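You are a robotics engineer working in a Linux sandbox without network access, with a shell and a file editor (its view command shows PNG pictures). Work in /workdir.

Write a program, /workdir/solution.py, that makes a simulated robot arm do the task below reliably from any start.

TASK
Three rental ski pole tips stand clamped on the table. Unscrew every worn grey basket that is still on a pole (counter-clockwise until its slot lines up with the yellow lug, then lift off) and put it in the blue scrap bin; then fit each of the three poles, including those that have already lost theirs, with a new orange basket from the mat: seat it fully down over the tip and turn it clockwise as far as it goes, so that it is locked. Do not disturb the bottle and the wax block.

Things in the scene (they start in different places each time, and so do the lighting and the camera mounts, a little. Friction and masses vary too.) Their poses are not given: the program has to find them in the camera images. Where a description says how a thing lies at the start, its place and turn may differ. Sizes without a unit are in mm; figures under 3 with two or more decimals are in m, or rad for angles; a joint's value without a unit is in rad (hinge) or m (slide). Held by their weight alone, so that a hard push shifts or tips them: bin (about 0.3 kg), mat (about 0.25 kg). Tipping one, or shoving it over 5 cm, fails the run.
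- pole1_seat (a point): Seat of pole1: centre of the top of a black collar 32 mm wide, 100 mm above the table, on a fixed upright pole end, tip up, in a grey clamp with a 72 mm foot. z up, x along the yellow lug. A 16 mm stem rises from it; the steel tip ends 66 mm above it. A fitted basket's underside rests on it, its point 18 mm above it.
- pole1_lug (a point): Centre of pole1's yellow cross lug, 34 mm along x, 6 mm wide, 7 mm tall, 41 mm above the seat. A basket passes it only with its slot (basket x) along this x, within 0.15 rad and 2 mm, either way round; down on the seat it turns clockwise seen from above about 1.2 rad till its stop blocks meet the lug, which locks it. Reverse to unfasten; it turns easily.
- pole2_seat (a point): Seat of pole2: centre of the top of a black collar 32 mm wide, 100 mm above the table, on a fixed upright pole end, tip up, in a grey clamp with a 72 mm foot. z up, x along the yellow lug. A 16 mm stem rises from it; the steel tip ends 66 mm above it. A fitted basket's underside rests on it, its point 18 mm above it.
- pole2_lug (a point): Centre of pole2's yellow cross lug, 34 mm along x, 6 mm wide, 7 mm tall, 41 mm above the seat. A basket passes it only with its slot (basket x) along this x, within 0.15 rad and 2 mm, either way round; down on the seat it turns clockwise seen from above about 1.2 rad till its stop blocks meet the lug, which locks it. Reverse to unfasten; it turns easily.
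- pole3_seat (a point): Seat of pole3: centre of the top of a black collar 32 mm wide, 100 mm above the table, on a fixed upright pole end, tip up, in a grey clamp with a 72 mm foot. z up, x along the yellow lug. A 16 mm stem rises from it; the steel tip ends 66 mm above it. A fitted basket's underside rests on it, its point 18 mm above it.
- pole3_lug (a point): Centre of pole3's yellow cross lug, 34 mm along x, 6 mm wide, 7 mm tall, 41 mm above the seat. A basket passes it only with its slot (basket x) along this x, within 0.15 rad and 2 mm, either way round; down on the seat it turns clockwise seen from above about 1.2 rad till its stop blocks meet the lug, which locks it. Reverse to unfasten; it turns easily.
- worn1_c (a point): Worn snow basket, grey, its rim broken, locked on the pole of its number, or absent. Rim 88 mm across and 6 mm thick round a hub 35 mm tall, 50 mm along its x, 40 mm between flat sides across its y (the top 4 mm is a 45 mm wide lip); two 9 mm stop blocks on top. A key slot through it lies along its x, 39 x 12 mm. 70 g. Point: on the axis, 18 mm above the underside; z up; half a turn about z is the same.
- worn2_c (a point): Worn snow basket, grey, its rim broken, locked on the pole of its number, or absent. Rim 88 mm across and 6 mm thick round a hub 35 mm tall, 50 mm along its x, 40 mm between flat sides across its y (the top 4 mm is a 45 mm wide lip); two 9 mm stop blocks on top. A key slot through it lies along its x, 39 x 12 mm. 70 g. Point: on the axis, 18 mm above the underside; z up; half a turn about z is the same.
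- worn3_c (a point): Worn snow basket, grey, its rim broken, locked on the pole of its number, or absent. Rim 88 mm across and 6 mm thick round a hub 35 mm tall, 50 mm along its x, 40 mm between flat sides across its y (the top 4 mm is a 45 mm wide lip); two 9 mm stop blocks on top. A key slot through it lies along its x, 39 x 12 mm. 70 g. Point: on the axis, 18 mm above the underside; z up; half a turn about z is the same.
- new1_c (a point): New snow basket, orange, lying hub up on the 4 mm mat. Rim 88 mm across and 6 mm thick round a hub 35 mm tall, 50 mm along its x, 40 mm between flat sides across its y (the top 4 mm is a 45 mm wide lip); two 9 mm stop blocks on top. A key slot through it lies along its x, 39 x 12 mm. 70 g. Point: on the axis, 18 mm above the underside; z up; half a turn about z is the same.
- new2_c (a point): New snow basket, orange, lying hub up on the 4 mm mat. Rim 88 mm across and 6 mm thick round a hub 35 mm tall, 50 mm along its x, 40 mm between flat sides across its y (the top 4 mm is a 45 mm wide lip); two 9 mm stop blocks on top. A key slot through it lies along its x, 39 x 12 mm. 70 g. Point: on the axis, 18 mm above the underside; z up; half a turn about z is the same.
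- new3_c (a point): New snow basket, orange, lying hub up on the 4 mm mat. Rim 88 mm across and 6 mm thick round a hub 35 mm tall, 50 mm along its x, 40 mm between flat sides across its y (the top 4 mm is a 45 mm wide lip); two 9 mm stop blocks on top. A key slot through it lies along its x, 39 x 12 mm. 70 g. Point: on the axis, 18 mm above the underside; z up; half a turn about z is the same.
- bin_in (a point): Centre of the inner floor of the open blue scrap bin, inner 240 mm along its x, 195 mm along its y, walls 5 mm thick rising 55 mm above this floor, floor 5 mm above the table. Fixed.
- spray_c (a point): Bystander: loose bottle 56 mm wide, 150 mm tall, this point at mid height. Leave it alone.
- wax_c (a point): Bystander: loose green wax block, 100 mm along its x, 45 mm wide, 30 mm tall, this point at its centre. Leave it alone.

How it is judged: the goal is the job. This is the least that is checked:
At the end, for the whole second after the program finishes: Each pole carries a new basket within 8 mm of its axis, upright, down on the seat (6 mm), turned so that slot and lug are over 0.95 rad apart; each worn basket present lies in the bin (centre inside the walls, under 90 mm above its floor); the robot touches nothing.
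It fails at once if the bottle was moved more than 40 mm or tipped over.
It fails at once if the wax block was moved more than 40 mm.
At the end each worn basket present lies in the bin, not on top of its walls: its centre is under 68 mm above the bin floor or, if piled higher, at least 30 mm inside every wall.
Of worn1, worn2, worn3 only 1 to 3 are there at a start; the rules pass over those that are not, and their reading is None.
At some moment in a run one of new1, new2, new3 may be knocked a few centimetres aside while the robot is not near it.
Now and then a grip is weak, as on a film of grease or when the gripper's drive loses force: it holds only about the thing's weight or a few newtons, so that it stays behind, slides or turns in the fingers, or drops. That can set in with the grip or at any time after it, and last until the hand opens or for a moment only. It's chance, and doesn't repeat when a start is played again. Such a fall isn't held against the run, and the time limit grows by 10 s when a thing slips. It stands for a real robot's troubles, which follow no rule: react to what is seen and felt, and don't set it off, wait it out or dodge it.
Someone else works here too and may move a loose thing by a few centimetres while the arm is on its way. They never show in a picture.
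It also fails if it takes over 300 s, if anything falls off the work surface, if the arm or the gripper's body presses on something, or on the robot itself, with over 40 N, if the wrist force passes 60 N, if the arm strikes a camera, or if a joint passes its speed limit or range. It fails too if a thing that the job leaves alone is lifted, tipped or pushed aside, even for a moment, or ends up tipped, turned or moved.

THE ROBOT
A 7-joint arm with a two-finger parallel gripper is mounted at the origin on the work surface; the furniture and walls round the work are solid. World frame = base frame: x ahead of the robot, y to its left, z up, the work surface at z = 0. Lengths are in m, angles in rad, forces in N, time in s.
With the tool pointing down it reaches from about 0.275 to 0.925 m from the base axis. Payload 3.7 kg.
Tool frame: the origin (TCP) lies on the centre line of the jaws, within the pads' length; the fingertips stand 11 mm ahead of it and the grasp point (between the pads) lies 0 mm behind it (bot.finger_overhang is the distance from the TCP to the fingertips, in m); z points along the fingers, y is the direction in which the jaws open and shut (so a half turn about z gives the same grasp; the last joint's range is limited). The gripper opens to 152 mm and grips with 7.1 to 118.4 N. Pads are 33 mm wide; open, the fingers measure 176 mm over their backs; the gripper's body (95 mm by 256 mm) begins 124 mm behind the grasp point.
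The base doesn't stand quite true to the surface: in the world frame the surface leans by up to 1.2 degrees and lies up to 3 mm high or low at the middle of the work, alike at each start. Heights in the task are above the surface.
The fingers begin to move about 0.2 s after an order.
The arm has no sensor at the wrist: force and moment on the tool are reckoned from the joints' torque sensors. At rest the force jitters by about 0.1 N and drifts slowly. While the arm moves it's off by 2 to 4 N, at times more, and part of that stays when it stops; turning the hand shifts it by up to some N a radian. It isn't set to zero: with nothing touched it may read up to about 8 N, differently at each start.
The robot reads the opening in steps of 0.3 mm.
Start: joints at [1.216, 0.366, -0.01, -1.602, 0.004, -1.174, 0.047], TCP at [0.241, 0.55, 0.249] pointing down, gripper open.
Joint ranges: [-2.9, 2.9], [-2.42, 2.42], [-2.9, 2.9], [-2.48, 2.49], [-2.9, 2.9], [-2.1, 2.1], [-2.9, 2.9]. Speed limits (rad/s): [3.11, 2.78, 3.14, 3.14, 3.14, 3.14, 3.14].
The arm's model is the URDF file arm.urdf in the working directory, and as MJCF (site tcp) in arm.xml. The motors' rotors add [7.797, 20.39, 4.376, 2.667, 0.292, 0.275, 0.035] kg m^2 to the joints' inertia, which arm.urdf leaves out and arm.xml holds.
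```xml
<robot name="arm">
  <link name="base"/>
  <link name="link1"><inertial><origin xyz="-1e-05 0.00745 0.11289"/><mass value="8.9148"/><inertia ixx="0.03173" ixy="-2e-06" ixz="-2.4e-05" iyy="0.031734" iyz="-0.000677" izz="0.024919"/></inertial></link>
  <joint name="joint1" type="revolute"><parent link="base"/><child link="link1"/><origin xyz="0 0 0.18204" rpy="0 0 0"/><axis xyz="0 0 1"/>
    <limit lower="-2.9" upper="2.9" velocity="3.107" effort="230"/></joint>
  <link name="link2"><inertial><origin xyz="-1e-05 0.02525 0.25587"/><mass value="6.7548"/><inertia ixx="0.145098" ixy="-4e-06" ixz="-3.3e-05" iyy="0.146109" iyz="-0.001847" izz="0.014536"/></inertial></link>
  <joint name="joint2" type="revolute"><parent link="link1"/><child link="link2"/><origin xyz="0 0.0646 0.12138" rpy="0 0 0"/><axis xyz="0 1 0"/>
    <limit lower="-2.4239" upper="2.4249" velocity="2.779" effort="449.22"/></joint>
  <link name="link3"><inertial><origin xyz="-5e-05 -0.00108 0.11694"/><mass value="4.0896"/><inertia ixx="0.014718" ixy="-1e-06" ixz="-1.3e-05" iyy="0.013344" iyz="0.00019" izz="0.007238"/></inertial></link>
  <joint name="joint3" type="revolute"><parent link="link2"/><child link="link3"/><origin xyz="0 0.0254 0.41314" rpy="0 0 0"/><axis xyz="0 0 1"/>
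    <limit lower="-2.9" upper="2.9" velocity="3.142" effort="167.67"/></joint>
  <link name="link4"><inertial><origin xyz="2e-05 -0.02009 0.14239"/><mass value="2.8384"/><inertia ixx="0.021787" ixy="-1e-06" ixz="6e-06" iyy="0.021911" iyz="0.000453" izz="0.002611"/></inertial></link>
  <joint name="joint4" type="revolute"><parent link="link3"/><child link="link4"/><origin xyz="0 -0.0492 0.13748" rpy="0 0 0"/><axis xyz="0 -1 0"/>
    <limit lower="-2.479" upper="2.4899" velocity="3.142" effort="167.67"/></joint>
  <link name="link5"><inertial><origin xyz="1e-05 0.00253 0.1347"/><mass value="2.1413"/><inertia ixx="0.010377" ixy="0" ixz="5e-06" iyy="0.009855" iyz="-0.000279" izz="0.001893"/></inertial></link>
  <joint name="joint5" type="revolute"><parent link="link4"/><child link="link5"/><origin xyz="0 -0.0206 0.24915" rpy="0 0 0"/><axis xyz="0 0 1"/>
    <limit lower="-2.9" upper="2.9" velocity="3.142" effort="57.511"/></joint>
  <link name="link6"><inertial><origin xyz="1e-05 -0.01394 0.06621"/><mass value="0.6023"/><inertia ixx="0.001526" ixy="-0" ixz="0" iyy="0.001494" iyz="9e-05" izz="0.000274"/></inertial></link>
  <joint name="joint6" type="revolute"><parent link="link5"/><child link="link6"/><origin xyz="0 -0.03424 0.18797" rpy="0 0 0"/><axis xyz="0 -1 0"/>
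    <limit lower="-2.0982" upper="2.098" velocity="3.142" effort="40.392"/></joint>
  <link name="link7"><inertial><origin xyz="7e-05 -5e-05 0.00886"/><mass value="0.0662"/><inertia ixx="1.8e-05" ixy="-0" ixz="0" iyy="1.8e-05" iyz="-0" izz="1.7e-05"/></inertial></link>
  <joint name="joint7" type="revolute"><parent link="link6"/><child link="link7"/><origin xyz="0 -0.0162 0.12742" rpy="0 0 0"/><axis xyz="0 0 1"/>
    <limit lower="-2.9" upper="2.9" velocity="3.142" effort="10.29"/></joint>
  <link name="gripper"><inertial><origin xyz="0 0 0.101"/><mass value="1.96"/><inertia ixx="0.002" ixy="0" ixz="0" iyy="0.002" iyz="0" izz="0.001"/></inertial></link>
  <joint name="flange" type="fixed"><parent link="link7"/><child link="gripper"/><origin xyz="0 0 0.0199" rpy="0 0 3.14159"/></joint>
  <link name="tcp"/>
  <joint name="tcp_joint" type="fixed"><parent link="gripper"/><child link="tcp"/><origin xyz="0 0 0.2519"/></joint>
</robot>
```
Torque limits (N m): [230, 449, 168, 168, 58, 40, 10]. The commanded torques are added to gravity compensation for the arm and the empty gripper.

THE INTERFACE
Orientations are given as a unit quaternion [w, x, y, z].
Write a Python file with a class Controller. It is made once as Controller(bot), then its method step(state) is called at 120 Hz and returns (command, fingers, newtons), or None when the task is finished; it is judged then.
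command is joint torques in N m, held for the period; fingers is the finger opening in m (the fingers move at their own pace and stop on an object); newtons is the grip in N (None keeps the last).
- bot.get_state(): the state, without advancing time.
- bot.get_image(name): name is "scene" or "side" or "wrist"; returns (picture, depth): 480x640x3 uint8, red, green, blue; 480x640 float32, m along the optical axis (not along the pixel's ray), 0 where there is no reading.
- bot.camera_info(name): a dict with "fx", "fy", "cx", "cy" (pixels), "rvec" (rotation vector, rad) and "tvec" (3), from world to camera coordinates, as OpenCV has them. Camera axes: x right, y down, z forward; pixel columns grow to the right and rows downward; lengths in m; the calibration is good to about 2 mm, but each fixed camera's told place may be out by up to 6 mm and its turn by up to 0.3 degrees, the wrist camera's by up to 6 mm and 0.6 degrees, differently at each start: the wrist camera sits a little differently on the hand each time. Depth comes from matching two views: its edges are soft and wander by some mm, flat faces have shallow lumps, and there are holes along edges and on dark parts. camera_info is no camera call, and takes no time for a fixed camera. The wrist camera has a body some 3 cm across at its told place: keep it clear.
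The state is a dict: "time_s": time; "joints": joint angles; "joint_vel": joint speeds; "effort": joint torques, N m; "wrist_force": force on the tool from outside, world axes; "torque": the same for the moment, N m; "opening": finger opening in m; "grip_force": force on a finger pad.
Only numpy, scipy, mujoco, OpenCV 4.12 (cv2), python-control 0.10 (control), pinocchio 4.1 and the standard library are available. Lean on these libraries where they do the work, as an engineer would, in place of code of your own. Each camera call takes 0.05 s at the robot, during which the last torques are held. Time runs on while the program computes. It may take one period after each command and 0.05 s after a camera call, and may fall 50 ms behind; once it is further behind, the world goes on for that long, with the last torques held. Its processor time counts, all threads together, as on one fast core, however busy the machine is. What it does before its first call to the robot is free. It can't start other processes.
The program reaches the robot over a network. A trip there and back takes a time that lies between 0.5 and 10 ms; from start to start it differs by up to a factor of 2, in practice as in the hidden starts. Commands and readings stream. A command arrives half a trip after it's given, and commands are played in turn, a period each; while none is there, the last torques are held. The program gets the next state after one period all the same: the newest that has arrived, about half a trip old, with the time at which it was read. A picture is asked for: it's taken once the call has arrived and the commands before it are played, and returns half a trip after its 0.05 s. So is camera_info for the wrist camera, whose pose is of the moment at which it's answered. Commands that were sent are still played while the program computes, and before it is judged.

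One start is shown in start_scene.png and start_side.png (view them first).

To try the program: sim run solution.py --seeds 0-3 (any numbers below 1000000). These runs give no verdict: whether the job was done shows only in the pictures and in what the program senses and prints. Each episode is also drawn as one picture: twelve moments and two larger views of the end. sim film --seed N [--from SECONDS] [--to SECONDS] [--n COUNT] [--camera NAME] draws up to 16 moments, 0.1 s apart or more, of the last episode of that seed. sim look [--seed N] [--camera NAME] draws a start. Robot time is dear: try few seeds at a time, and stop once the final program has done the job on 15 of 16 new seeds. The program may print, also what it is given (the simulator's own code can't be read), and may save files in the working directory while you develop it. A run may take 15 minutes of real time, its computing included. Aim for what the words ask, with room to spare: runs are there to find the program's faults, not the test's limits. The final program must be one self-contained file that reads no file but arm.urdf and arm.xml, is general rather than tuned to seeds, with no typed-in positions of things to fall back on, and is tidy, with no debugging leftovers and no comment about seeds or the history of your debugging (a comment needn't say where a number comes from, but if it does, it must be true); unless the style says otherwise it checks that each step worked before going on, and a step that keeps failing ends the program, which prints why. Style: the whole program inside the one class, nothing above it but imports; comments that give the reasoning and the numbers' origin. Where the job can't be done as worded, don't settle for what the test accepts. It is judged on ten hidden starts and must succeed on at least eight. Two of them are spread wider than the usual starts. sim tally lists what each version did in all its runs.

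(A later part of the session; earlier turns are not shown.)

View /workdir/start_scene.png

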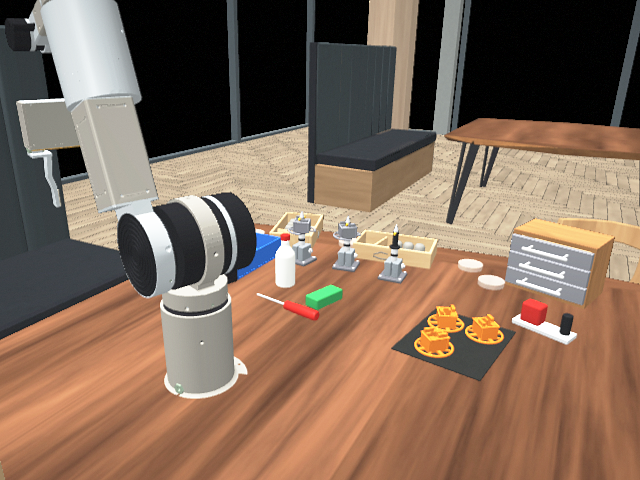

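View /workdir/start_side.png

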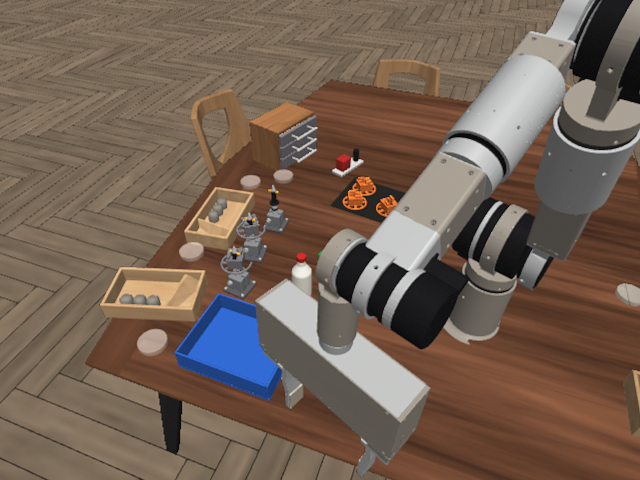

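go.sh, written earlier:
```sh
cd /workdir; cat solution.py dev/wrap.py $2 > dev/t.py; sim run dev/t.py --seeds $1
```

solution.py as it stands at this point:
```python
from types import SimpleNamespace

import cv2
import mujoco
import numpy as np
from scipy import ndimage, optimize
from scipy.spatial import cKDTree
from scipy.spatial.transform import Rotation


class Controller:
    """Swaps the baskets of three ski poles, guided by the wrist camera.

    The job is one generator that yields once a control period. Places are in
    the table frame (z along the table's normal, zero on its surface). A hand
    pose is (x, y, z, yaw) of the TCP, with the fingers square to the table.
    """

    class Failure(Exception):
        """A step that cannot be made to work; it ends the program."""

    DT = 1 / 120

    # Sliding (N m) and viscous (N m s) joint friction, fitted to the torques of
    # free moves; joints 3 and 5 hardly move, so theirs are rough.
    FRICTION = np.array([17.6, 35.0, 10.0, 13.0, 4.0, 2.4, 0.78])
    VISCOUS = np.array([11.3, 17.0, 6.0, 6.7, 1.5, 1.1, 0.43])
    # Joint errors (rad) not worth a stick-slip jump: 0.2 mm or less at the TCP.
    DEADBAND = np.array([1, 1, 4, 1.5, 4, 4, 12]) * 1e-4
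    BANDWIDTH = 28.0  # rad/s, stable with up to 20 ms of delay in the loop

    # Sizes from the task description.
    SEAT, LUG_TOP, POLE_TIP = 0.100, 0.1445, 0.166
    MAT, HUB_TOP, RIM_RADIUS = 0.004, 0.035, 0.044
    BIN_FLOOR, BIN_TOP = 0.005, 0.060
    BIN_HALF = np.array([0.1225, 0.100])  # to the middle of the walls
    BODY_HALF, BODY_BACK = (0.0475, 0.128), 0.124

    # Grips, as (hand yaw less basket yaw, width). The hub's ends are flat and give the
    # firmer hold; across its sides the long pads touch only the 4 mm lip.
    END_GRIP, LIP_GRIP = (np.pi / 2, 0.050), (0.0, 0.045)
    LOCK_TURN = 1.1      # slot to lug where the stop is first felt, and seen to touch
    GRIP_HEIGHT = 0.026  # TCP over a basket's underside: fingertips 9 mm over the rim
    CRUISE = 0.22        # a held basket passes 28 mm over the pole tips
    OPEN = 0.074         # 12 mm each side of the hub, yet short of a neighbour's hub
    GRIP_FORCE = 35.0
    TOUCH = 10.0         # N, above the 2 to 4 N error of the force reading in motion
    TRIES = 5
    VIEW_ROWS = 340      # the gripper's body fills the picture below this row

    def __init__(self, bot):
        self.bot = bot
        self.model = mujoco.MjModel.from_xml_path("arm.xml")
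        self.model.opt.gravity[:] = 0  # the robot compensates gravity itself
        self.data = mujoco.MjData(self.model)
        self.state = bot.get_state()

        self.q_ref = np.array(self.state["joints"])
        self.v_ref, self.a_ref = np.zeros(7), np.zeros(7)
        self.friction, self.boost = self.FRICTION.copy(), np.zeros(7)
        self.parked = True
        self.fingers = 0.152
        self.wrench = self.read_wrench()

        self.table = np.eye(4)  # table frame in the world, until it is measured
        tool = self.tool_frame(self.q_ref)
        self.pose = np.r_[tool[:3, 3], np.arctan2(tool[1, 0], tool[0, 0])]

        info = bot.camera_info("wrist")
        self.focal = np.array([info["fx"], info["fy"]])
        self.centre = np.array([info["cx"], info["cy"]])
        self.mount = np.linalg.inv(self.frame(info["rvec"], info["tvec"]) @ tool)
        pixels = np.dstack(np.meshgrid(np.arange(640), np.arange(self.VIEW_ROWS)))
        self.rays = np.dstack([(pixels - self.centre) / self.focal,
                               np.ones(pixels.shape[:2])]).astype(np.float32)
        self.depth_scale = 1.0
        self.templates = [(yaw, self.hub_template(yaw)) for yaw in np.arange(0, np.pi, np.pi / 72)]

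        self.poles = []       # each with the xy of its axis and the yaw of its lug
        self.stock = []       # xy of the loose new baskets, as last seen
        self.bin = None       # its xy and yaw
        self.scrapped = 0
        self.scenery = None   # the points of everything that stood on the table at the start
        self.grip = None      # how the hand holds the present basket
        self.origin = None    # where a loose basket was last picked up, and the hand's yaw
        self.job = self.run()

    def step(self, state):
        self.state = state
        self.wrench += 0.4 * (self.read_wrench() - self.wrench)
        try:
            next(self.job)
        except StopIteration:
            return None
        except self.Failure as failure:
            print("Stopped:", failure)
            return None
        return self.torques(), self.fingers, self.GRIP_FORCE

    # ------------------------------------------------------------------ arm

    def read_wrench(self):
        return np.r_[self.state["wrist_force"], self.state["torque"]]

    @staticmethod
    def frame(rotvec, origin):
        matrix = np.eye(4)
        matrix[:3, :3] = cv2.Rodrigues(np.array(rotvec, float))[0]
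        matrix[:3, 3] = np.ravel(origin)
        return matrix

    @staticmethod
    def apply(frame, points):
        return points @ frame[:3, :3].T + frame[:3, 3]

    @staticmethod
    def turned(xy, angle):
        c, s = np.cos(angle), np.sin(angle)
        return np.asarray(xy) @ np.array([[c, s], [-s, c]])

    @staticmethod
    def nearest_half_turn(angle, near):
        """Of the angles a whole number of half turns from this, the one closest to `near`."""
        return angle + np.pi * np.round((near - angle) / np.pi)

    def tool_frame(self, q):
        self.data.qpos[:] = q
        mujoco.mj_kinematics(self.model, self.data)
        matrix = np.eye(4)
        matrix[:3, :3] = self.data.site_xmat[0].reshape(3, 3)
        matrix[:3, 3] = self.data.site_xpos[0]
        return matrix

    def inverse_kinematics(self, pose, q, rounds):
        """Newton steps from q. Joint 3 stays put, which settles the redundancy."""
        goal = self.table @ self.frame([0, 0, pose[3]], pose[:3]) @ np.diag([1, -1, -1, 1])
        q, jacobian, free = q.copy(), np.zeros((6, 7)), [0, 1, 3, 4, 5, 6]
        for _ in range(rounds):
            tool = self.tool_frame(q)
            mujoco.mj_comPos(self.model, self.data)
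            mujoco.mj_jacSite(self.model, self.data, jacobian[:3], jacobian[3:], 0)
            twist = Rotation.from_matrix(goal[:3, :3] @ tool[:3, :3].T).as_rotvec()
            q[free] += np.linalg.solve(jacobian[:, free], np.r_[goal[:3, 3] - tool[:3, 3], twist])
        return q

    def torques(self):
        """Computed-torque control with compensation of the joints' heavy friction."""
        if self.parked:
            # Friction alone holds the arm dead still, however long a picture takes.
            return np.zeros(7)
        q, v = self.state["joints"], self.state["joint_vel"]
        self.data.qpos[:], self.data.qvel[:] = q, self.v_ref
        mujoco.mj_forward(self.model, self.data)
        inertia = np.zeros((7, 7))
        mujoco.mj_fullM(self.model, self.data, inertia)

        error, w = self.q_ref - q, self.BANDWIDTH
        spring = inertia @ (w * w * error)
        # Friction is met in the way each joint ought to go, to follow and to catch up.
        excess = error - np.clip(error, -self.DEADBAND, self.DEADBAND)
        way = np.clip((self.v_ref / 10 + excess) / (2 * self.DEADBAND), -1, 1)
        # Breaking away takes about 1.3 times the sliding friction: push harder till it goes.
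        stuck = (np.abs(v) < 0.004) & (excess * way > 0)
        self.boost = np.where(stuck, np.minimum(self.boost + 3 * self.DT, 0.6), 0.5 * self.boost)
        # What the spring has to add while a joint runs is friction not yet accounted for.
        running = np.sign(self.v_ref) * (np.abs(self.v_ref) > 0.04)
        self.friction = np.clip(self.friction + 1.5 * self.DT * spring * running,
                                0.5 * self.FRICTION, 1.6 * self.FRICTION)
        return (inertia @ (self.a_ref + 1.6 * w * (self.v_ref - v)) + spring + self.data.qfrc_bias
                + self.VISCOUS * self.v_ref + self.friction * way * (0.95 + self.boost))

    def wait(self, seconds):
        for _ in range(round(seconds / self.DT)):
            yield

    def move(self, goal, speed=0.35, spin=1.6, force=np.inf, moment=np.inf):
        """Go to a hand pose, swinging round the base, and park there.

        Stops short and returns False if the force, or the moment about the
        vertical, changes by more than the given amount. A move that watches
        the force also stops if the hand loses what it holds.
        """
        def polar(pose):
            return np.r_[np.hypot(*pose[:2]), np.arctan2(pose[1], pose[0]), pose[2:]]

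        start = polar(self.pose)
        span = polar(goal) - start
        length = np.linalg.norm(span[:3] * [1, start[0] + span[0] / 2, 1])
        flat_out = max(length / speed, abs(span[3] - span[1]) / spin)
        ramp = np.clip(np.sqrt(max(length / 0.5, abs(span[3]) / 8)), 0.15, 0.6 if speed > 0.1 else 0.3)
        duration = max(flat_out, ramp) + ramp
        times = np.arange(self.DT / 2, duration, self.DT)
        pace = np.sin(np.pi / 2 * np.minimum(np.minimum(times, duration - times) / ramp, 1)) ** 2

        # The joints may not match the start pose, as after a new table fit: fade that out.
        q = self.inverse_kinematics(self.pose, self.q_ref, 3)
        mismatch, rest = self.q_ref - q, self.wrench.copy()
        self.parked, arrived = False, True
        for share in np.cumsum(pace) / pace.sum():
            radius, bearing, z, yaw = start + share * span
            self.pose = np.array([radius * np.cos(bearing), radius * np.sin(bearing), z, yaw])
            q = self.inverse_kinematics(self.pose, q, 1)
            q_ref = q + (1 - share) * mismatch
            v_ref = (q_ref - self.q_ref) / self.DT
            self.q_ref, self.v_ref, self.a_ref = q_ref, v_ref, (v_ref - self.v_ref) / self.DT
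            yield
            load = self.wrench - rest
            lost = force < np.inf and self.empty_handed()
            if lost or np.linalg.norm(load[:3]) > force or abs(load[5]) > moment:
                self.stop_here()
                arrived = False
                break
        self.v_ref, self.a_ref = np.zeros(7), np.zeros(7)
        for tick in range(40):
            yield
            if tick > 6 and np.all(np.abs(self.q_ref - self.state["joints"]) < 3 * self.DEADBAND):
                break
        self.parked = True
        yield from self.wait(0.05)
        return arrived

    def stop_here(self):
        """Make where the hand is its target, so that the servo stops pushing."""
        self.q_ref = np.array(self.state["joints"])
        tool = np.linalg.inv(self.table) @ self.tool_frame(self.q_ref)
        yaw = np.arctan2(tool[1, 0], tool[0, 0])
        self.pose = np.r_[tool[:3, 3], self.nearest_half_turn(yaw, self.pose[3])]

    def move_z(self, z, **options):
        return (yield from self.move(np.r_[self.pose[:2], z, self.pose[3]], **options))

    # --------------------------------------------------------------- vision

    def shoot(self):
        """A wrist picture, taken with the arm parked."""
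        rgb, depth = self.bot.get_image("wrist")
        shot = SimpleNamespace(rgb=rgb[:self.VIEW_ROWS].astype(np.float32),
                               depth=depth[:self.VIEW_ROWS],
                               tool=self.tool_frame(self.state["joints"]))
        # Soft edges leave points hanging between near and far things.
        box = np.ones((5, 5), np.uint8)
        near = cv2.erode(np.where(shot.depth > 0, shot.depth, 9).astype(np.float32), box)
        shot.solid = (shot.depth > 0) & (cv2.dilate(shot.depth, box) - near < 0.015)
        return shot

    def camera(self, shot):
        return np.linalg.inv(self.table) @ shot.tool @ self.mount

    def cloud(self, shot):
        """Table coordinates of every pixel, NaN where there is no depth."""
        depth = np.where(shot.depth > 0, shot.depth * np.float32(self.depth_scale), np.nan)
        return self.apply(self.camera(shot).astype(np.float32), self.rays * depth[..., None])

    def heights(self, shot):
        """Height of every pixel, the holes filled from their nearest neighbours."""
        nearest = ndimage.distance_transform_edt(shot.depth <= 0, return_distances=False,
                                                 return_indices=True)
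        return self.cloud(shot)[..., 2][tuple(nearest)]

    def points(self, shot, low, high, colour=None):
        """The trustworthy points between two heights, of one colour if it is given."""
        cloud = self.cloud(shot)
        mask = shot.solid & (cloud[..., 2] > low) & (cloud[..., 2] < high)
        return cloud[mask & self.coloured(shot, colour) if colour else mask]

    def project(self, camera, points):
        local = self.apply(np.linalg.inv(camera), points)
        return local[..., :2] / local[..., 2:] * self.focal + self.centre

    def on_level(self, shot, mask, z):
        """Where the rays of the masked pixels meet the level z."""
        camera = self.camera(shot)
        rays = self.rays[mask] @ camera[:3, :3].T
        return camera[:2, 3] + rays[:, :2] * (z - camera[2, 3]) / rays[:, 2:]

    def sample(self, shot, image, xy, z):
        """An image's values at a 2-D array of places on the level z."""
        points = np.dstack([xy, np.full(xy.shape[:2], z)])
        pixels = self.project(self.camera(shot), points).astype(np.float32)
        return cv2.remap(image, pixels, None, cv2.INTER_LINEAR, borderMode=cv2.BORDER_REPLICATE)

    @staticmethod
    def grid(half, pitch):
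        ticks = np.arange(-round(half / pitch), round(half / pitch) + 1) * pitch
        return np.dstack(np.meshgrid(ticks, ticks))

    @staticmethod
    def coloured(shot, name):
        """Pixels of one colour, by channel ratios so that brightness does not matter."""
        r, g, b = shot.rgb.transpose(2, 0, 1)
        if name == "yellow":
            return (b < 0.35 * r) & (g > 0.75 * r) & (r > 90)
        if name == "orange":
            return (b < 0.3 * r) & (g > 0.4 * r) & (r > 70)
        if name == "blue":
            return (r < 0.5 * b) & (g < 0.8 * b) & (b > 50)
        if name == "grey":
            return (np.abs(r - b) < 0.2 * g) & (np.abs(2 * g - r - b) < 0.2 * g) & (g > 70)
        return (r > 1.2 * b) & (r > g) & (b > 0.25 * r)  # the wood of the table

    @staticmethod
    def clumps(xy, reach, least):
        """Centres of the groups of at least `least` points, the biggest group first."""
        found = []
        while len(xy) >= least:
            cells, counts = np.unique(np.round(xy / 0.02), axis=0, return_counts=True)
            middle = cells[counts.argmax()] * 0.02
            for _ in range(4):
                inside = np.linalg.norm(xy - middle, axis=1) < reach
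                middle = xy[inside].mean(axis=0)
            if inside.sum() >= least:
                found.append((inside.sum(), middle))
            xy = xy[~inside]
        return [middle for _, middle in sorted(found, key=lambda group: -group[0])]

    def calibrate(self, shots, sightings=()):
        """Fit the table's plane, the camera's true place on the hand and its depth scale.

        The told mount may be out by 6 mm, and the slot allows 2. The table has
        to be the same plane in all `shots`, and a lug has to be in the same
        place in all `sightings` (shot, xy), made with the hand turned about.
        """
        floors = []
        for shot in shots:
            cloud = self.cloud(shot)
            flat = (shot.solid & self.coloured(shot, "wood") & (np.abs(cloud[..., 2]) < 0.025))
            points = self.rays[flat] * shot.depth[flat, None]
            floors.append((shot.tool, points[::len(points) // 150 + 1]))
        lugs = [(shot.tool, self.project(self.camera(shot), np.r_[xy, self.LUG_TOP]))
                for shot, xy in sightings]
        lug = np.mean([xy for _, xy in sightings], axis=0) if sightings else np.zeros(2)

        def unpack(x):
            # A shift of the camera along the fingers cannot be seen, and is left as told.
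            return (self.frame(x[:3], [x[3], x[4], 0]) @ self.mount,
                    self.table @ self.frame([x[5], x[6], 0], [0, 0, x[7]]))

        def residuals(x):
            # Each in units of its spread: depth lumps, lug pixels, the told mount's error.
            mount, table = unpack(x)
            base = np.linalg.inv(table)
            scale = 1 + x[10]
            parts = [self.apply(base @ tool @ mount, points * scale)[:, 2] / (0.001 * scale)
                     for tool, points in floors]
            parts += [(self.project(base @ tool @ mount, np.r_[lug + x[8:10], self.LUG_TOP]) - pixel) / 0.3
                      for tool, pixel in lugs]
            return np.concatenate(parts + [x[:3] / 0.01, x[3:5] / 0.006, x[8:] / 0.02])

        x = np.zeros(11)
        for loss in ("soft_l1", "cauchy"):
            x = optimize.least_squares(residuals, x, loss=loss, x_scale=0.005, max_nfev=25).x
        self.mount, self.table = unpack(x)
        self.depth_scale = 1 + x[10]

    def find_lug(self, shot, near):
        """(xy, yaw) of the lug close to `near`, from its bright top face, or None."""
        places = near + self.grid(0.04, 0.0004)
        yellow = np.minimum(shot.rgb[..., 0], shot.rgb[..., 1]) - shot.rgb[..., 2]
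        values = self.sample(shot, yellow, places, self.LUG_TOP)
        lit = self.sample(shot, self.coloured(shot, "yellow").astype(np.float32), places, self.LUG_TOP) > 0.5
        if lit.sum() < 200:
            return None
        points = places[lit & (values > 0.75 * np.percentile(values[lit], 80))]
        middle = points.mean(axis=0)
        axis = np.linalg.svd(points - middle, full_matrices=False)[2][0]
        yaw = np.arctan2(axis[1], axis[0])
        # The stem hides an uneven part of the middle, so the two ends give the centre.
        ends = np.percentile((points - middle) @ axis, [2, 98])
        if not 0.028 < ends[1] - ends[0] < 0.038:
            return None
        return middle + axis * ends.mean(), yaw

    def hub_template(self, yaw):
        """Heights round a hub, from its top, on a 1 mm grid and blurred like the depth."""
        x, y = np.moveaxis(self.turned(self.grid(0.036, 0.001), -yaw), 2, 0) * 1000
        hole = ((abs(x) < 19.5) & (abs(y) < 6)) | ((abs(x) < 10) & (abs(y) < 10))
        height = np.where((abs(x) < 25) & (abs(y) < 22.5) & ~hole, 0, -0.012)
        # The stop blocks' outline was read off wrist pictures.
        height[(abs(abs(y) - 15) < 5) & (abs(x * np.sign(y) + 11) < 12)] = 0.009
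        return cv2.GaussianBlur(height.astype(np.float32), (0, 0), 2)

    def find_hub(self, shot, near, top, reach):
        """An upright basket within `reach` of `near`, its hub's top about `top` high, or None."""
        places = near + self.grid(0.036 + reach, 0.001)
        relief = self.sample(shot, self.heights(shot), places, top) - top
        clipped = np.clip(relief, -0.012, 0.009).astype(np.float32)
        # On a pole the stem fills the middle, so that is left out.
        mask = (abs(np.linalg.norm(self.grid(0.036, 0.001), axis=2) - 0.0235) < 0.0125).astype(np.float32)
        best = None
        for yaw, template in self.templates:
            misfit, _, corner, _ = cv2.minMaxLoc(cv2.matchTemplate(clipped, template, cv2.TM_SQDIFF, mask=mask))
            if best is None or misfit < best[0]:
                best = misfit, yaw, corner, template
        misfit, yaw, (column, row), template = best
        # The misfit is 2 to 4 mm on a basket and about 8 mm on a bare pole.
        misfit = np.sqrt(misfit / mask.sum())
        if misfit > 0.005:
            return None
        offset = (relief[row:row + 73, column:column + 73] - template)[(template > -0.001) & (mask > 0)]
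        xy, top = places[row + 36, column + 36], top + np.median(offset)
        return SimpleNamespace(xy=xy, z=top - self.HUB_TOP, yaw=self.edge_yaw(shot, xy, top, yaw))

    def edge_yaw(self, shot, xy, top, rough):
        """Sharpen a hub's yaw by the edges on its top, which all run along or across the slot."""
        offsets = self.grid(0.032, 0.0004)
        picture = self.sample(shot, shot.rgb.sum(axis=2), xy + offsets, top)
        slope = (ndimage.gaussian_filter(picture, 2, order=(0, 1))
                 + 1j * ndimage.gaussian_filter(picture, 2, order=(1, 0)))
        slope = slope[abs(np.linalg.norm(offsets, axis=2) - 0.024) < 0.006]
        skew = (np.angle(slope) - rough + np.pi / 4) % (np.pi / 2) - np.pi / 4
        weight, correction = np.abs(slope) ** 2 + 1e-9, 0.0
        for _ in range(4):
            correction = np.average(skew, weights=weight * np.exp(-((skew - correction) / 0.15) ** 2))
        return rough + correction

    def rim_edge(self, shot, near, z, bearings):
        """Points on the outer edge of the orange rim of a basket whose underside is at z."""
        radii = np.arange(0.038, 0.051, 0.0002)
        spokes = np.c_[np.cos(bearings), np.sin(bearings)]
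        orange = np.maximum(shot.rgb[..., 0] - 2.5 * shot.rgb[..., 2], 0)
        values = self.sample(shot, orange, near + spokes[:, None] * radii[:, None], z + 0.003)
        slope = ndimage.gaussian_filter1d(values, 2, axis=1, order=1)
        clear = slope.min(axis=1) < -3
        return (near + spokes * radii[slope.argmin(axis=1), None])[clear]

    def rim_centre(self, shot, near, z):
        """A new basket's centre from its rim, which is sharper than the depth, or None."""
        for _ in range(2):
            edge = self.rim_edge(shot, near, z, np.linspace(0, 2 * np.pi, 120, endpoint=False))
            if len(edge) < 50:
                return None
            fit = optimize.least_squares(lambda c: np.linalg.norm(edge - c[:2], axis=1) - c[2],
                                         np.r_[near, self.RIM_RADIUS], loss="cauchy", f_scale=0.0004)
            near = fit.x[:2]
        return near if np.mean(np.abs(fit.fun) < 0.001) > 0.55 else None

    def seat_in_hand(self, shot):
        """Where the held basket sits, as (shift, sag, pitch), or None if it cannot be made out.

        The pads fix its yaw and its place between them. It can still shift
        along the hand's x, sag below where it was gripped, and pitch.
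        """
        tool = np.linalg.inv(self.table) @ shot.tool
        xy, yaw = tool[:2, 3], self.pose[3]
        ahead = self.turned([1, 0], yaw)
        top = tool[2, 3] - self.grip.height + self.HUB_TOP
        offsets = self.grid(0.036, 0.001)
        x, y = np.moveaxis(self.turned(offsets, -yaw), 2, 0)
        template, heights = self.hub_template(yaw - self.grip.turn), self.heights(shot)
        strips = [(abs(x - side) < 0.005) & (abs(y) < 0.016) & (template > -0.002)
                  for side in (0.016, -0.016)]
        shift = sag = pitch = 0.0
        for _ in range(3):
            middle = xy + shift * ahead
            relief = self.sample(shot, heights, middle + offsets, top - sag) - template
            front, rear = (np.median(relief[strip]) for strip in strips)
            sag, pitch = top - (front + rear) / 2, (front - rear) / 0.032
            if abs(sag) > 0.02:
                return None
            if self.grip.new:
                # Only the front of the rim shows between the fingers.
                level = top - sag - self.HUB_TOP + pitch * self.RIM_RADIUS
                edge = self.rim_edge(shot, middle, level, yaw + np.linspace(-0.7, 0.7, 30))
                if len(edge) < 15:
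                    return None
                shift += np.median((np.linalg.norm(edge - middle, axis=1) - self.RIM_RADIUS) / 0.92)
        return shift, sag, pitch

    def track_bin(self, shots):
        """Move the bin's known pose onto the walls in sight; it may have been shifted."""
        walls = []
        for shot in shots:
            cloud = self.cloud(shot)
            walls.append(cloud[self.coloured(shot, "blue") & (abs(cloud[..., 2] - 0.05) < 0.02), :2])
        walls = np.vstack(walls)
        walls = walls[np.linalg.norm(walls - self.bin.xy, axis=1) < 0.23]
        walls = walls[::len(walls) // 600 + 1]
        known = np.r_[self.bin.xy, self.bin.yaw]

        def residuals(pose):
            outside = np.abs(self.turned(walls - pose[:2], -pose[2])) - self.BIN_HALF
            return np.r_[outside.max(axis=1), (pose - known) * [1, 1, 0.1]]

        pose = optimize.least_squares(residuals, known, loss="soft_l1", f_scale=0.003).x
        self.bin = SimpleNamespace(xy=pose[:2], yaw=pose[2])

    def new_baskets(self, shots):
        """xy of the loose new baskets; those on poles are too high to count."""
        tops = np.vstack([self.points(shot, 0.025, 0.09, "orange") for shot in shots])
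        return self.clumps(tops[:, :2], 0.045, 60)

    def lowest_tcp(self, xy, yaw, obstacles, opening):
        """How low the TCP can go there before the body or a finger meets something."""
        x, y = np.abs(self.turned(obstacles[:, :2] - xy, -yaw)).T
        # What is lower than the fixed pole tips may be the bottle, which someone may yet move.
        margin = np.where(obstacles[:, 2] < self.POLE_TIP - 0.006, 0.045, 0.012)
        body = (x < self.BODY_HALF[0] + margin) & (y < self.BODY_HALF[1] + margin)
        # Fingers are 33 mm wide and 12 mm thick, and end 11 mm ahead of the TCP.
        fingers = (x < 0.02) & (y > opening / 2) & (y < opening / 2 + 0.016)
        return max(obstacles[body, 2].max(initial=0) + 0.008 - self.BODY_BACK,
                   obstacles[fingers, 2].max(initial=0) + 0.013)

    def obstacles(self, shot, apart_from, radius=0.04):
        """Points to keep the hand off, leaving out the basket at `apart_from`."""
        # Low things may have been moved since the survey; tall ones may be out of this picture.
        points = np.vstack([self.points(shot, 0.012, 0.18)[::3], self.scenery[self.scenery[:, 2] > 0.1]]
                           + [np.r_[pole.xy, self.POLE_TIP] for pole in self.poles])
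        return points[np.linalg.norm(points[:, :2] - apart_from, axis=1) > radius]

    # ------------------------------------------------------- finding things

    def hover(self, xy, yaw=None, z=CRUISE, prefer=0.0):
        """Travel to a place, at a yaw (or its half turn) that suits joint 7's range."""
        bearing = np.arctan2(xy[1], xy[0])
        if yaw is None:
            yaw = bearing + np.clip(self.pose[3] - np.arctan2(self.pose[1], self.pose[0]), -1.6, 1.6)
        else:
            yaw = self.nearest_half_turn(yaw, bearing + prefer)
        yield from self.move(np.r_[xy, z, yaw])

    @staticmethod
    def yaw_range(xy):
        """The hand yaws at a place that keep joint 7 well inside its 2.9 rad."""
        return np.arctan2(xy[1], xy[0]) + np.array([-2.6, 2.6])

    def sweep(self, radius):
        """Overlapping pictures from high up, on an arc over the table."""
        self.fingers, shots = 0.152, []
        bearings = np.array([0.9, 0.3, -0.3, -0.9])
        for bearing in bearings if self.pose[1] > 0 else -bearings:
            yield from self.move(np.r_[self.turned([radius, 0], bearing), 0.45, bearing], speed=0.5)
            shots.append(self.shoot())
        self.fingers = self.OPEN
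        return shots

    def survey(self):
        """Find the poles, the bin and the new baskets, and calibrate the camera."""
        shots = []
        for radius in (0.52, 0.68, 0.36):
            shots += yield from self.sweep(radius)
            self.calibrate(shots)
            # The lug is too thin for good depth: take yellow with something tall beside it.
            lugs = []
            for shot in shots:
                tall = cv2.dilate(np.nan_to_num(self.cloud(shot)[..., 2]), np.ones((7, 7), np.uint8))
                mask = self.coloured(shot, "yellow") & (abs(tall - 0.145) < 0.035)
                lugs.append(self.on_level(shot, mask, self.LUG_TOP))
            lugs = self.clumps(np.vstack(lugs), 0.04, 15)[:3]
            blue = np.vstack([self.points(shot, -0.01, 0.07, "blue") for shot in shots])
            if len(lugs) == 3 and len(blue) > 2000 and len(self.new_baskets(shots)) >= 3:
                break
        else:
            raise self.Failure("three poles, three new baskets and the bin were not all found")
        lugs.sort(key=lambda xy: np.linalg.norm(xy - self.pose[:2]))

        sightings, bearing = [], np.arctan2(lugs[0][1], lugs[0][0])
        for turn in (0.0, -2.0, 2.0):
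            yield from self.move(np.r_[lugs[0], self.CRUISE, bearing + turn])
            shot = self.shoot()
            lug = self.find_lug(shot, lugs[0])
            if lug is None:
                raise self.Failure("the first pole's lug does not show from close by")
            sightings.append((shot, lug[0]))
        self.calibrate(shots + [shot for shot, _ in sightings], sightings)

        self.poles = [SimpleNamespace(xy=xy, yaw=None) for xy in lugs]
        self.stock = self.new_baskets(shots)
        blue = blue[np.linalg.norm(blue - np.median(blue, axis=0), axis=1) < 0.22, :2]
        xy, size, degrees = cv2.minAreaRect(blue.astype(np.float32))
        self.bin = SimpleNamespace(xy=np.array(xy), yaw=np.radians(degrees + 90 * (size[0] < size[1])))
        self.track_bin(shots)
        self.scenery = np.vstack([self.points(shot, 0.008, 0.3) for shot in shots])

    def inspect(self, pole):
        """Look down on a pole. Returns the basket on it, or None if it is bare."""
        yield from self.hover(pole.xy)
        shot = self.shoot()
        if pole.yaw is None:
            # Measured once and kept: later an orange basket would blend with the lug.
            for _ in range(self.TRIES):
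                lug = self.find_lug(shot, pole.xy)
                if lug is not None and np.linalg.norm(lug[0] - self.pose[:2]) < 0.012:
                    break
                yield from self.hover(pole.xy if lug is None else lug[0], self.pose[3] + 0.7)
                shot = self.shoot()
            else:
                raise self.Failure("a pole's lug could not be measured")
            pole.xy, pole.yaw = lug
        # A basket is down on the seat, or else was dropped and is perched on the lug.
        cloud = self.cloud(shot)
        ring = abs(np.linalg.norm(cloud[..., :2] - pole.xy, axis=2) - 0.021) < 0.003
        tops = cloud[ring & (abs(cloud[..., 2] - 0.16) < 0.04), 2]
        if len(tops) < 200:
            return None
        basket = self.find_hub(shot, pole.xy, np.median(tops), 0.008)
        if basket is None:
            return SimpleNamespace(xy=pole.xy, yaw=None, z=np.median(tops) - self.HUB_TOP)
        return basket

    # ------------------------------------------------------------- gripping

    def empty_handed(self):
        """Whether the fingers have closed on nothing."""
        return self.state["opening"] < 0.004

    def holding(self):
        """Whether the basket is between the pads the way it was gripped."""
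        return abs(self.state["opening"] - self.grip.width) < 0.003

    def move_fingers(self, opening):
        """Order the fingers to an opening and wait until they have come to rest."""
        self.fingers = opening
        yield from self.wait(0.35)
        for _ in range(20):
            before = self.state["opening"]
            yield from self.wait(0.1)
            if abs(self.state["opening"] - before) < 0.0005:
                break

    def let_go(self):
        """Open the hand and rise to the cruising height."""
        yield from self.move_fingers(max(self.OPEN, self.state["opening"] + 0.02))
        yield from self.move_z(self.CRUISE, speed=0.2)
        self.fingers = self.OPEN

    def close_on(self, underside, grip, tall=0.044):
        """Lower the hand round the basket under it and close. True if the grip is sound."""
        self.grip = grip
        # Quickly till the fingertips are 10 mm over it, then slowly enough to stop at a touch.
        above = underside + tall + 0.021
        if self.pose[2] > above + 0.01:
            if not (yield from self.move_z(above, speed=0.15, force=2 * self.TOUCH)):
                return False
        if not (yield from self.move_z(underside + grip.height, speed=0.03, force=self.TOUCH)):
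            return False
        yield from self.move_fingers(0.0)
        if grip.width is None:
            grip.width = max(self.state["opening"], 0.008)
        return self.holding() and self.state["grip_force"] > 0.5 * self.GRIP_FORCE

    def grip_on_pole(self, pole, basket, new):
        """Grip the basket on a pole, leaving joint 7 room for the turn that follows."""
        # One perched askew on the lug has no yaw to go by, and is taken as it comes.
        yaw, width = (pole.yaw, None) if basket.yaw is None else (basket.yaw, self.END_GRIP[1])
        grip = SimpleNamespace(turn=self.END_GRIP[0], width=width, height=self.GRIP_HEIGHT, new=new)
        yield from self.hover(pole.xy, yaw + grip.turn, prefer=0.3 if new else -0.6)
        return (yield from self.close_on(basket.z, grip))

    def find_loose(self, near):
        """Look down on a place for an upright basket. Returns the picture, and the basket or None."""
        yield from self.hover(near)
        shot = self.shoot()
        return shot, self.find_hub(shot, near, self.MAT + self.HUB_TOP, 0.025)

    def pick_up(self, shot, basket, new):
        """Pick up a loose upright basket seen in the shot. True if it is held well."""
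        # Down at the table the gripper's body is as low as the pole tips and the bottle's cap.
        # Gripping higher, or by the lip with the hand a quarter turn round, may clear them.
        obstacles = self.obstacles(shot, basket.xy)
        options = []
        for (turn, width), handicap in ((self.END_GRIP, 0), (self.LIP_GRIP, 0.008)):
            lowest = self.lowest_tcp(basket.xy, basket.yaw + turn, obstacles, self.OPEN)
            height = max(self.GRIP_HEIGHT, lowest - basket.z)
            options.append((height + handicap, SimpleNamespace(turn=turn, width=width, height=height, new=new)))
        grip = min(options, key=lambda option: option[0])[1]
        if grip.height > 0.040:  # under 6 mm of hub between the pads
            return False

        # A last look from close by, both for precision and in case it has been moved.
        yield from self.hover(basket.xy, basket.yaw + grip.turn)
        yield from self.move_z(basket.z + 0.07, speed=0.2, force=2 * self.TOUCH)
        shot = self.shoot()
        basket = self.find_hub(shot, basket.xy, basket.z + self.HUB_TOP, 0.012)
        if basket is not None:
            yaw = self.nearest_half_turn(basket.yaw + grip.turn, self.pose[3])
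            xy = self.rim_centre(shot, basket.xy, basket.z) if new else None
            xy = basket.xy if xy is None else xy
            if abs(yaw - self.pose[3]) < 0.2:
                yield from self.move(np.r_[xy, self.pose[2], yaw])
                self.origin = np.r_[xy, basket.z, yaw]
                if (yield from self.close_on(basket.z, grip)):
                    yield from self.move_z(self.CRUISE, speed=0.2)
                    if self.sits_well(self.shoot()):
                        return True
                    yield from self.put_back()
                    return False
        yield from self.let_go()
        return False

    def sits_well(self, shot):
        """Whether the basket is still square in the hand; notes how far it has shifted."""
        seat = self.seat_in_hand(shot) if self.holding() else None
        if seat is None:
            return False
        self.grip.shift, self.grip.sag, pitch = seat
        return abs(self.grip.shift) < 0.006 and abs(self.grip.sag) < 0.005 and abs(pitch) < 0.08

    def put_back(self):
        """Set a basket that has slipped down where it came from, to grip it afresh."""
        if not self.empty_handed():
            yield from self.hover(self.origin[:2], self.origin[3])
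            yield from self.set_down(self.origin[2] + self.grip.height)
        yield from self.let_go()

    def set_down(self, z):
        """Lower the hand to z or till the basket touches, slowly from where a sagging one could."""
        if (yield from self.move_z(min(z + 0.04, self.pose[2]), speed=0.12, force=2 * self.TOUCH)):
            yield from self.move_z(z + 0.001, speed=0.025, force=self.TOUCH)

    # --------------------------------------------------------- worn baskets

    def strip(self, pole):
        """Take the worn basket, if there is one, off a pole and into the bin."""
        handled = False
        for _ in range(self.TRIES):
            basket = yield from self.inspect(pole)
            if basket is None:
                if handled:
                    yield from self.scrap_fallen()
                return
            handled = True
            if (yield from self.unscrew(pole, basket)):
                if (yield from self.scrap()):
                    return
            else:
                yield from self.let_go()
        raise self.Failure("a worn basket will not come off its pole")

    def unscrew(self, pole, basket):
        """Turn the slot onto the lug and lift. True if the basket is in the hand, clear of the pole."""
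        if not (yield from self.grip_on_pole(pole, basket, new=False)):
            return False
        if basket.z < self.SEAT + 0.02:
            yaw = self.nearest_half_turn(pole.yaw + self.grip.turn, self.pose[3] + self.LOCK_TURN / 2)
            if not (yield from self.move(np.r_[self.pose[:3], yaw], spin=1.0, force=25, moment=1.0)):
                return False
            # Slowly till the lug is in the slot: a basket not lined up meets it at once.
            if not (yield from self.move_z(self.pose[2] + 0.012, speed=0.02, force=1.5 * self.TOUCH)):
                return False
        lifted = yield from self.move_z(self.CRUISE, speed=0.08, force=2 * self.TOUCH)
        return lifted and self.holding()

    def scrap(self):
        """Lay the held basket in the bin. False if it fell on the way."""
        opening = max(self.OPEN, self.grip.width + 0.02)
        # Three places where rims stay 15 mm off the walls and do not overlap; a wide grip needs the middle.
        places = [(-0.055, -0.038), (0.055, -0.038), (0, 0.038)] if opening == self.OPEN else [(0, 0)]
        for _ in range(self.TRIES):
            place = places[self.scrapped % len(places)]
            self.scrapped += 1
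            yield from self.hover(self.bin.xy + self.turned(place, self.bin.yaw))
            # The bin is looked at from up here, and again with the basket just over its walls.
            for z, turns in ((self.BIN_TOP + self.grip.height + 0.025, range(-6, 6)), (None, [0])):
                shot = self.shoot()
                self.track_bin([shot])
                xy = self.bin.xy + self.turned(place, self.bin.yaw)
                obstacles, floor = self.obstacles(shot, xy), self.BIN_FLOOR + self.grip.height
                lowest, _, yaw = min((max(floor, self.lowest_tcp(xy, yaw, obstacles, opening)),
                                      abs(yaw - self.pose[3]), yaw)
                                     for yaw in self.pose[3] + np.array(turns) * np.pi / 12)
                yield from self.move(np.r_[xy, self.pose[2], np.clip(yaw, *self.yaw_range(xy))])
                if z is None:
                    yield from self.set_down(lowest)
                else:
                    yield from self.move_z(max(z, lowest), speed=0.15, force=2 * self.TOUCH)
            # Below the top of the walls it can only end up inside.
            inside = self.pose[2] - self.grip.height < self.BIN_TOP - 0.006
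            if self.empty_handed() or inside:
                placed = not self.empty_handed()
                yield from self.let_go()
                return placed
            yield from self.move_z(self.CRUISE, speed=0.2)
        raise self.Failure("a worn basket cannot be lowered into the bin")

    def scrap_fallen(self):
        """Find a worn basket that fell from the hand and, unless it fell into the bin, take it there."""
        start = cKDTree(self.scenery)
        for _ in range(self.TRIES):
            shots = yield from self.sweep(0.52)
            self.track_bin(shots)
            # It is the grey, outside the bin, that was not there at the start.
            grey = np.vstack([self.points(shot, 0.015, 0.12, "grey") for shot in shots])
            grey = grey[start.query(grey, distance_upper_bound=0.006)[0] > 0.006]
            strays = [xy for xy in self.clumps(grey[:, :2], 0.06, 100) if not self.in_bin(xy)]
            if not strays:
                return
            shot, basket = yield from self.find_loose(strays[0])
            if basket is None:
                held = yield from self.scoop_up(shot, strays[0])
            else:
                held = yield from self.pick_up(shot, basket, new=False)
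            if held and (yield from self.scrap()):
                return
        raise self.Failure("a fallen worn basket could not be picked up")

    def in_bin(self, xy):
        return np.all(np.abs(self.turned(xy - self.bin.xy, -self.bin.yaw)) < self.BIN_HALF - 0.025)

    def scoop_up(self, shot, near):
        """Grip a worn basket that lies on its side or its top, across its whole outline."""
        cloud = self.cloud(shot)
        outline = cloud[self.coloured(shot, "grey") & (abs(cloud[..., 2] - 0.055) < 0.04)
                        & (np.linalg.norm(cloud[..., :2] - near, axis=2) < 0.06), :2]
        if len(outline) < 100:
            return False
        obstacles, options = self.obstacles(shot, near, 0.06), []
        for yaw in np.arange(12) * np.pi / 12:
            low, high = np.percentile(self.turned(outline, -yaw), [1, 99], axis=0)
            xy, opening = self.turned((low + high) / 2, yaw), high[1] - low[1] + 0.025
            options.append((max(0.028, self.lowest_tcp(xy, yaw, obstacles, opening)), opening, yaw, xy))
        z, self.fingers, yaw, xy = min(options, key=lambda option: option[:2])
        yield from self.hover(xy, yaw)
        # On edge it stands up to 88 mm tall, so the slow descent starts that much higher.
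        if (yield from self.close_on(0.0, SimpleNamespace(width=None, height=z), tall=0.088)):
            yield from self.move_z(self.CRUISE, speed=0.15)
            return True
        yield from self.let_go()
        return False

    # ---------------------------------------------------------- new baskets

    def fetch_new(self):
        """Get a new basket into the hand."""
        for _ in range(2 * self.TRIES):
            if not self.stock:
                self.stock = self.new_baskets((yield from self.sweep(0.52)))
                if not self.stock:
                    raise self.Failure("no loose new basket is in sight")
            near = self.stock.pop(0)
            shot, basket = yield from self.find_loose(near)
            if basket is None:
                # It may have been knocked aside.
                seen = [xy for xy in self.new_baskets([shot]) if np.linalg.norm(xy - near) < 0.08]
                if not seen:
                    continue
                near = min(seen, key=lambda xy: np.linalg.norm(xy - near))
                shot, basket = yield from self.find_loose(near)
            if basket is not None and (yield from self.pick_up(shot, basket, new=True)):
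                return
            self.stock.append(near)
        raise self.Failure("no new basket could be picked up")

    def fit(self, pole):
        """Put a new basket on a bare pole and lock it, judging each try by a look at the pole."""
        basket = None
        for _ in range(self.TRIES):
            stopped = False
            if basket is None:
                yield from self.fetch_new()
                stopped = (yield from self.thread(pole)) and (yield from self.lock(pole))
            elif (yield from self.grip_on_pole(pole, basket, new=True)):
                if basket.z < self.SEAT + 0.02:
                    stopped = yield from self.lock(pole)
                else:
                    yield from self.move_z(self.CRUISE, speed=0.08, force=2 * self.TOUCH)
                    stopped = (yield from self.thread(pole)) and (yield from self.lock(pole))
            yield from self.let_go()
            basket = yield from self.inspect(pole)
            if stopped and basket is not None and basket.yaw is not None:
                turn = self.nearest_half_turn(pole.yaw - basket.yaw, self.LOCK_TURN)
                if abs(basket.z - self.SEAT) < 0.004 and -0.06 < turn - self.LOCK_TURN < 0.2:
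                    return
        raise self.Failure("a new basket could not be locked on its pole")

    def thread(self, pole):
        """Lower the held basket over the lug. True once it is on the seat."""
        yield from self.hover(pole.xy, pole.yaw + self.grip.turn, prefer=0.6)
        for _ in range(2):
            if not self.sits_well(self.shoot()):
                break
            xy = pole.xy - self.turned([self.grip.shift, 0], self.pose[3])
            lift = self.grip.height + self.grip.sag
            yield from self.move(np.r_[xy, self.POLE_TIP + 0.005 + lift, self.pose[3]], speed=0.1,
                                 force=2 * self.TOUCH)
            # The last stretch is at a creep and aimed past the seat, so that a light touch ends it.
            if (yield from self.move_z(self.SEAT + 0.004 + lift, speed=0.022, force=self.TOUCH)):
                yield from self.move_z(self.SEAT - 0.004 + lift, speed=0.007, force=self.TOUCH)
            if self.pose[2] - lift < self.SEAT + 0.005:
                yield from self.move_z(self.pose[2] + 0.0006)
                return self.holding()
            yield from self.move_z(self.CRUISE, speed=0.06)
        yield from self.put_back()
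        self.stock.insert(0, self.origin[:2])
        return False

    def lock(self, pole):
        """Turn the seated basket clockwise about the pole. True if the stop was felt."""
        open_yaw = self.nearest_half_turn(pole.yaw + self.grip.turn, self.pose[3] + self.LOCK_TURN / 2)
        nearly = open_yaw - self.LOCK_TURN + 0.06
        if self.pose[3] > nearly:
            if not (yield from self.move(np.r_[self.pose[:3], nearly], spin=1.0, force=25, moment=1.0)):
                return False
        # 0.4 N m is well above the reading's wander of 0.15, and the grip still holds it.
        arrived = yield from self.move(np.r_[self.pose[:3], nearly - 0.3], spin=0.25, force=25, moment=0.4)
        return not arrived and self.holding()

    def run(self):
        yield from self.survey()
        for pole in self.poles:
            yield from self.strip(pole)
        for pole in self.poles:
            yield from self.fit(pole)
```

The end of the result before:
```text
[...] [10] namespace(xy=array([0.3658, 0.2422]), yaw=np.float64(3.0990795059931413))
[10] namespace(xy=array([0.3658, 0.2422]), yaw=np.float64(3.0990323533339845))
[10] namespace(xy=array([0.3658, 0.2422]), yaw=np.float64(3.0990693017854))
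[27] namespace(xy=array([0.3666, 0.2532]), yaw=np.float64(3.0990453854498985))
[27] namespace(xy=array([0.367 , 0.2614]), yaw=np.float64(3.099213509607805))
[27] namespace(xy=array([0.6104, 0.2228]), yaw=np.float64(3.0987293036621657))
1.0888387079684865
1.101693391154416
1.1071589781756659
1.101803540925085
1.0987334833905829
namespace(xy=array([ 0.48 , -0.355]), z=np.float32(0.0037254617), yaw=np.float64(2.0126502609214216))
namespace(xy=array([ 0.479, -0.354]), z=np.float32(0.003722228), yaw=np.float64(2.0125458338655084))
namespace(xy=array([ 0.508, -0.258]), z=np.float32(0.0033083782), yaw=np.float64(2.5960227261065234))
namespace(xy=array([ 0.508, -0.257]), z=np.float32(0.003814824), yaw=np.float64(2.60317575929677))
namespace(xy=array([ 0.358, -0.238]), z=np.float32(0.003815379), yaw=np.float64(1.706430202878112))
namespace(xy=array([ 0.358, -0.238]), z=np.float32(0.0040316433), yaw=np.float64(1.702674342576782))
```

```bash
cd /workdir; python - <<'E'
exec(open('dev/ed.py').read())
rep("""        pose = optimize.least_squares(residuals, known, loss="soft_l1", f_scale=0.003).x
""","""        # Bounded, or a single wall in sight could be taken for the opposite one.
        slack = np.array([0.07, 0.07, 0.5])
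        pose = optimize.least_squares(residuals, known, loss="soft_l1", f_scale=0.003,
                                      bounds=(known - slack, known + slack)).x
""")
save()
E
mkdir -p dev/old; mv dev/runs/* dev/old; bash dev/go.sh 10-13; for f in dev/runs/*.txt; do echo == $f; grep -E "calib|False|None$|END|lock|guard|seat_in|bin" $f | grep -vE "survey|strip|fit None|spin.: 0.25|speed.: 0.007"; done
```

```text
seed 10: ran (64.14 s, 0.24 s of it while the program computed)
  peaks (forces smoothed over 0.04 s; joint_speed as a share of its limit): {'wrist_N': 2.79, 'joint_speed': 0.55}; upsets: ['new2 knocked at 17.9 s']
  printed:
    Stopped: a worn basket cannot be lowered into the bin
    dev/runs/219759_300
seed 11: ran (64.66 s, 0.23 s of it while the program computed)
  peaks (forces smoothed over 0.04 s; joint_speed as a share of its limit): {'wrist_N': 2.74, 'joint_speed': 0.55}; upsets: ['new3 knocked at 25.6 s']
  printed:
    Stopped: a worn basket cannot be lowered into the bin
    dev/runs/219759_69
seed 12: ran (66.61 s, 0.22 s of it while the program computed)
  peaks (forces smoothed over 0.04 s; joint_speed as a share of its limit): {'wrist_N': 3.02, 'joint_speed': 0.55}; upsets: ['new1 knocked at 16.7 s']
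  printed:
    Stopped: a worn basket cannot be lowered into the bin
    dev/runs/219759_439
seed 13: ran (66.03 s, 0.21 s of it while the program computed)
  peaks (forces smoothed over 0.04 s; joint_speed as a share of its limit): {'wrist_N': 2.8, 'joint_speed': 0.55}; upsets: ['bin was moved 32 mm at 24.5 s', 'new1 knocked at 53.3 s']
  printed:
    Stopped: a worn basket cannot be lowered into the bin
    dev/runs/219759_699
seed 10 drawn, picture: /workdir/pics/film_10_10.png
seed 11 drawn, picture: /workdir/pics/film_10_11.png
seed 12 drawn, picture: /workdir/pics/film_10_12.png
seed 13 drawn, picture: /workdir/pics/film_10_13.png
4 run
== dev/runs/219759_300.txt
5.5 #3 calib [-0.0001  0.0001  0.    ] [ 0.002   0.0062  1.     -0.0055] 1.0010
12.9 #6 calib [ 0.0041  0.0061 -0.    ] [ 0.0015  0.0062  1.     -0.0042] 0.9994
12.9 #6   bin {xy=[ 0.4622 -0.3866] yaw=0.0508}
18.0 #7 close_on True open 0.0499 gf 35.0000 {turn=1.5708 width=0.0500 height=0.0260 new=False}
23.5 #8   bin {xy=[ 0.4621 -0.3883] yaw=0.0499}
25.3 #9   bin {xy=[ 0.4621 -0.3879] yaw=0.0478}
31.6 #10   bin {xy=[ 0.4632 -0.3886] yaw=0.0500}
33.6 #11   bin {xy=[ 0.4638 -0.3889] yaw=0.0503}
39.8 #12   bin {xy=[ 0.4627 -0.3871] yaw=0.0500}
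41.6 #13   bin {xy=[ 0.4621 -0.3873] yaw=0.0552}
47.8 #14   bin {xy=[ 0.4619 -0.388 ] yaw=0.0500}
49.6 #15   bin {xy=[ 0.4618 -0.3878] yaw=0.0508}
55.9 #16   bin {xy=[ 0.4632 -0.3884] yaw=0.0475}
57.6 #17   bin {xy=[ 0.4637 -0.3888] yaw=0.0524}
62.8 #17 END [17.8371 38.4505 10.     13.5705  4.      2.5647  0.7505]
== dev/runs/219759_439.txt
5.5 #3 calib [-0. -0.  0.] [0.0018 0.0062 1.     0.0016] 1.0002
12.6 #6 calib [-0.0009  0.003   0.    ] [0.0018 0.0062 1.     0.0025] 0.9987
12.6 #6   bin {xy=[0.5252 0.3042] yaw=3.0900}
13.3 #7 inspect None
14.9 #8 inspect None
20.7 #9 close_on True open 0.0499 gf 34.9678 {turn=1.5708 width=0.0500 height=0.0260 new=False}
26.0 #10   bin {xy=[0.5273 0.3065] yaw=3.0875}
28.1 #11   bin {xy=[0.5269 0.3052] yaw=3.0870}
34.4 #12   bin {xy=[0.5246 0.306 ] yaw=3.0883}
36.1 #13   bin {xy=[0.5242 0.3051] yaw=3.0795}
42.3 #14   bin {xy=[0.5258 0.3045] yaw=3.0896}
44.1 #15   bin {xy=[0.5264 0.3046] yaw=3.0894}
50.3 #16   bin {xy=[0.5273 0.3055] yaw=3.0948}
52.1 #17   bin {xy=[0.5266 0.305 ] yaw=3.0845}
58.3 #18   bin {xy=[0.5246 0.3062] yaw=3.0879}
60.1 #19   bin {xy=[0.5242 0.3052] yaw=3.0791}
65.3 #19 END [17.7848 37.7372 10.     13.3831  4.      2.568   0.7445]
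== dev/runs/219759_69.txt
5.5 #3 calib [ 0.0007 -0.0003  0.    ] [ 0.0016  0.0062  1.     -0.0033] 0.9953
12.9 #6 calib [ 0.0048 -0.0002 -0.    ] [ 0.0016  0.0062  1.     -0.0037] 0.9960
12.9 #6   bin {xy=[0.4326 0.287 ] yaw=0.0416}
18.3 #7 close_on True open 0.0499 gf 35.0002 {turn=1.5708 width=0.0500 height=0.0260 new=False}
24.4 #8   bin {xy=[0.4322 0.2871] yaw=0.0428}
26.1 #9   bin {xy=[0.4322 0.2862] yaw=0.0436}
32.4 #10   bin {xy=[0.4339 0.287 ] yaw=0.0408}
34.2 #11   bin {xy=[0.434  0.2874] yaw=0.0367}
40.4 #12   bin {xy=[0.4329 0.2884] yaw=0.0439}
42.1 #13   bin {xy=[0.4335 0.2876] yaw=0.0475}
48.3 #14   bin {xy=[0.4324 0.287 ] yaw=0.0454}
50.1 #15   bin {xy=[0.4323 0.2863] yaw=0.0414}
56.4 #16   bin {xy=[0.4337 0.2873] yaw=0.0397}
58.1 #17   bin {xy=[0.4341 0.2875] yaw=0.0393}
63.4 #17 END [17.8244 37.2324 10.     13.439   4.      2.5617  0.7543]
== dev/runs/219759_699.txt
5.5 #3 calib [-0.0002 -0.0002  0.    ] [ 0.0015  0.0062  1.     -0.005 ] 1.0015
12.9 #6 calib [ 0.0007 -0.0012 -0.    ] [0.0018 0.0061 1.     0.0007] 0.9930
12.9 #6   bin {xy=[0.4302 0.3067] yaw=-0.0066}
13.7 #7 inspect None
19.8 #8 close_on True open 0.0499 gf 26.3468 {turn=1.5708 width=0.0500 height=0.0260 new=False}
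25.4 #9   bin {xy=[0.4127 0.28  ] yaw=0.0026}
27.4 #10   bin {xy=[0.4123 0.2796] yaw=-0.0019}
33.6 #11   bin {xy=[0.414  0.2803] yaw=-0.0048}
35.4 #12   bin {xy=[0.4143 0.2801] yaw=-0.0044}
41.6 #13   bin {xy=[0.4131 0.2811] yaw=0.0010}
43.4 #14   bin {xy=[0.4137 0.2804] yaw=0.0006}
49.6 #15   bin {xy=[0.4125 0.28  ] yaw=-0.0017}
51.4 #16   bin {xy=[0.4123 0.2801] yaw=-0.0013}
57.7 #17   bin {xy=[0.4141 0.2796] yaw=-0.0050}
59.5 #18   bin {xy=[0.4143 0.2801] yaw=-0.0051}
64.7 #18 END [17.8753 36.8811 10.     13.432   4.      2.5658  0.7588]
```

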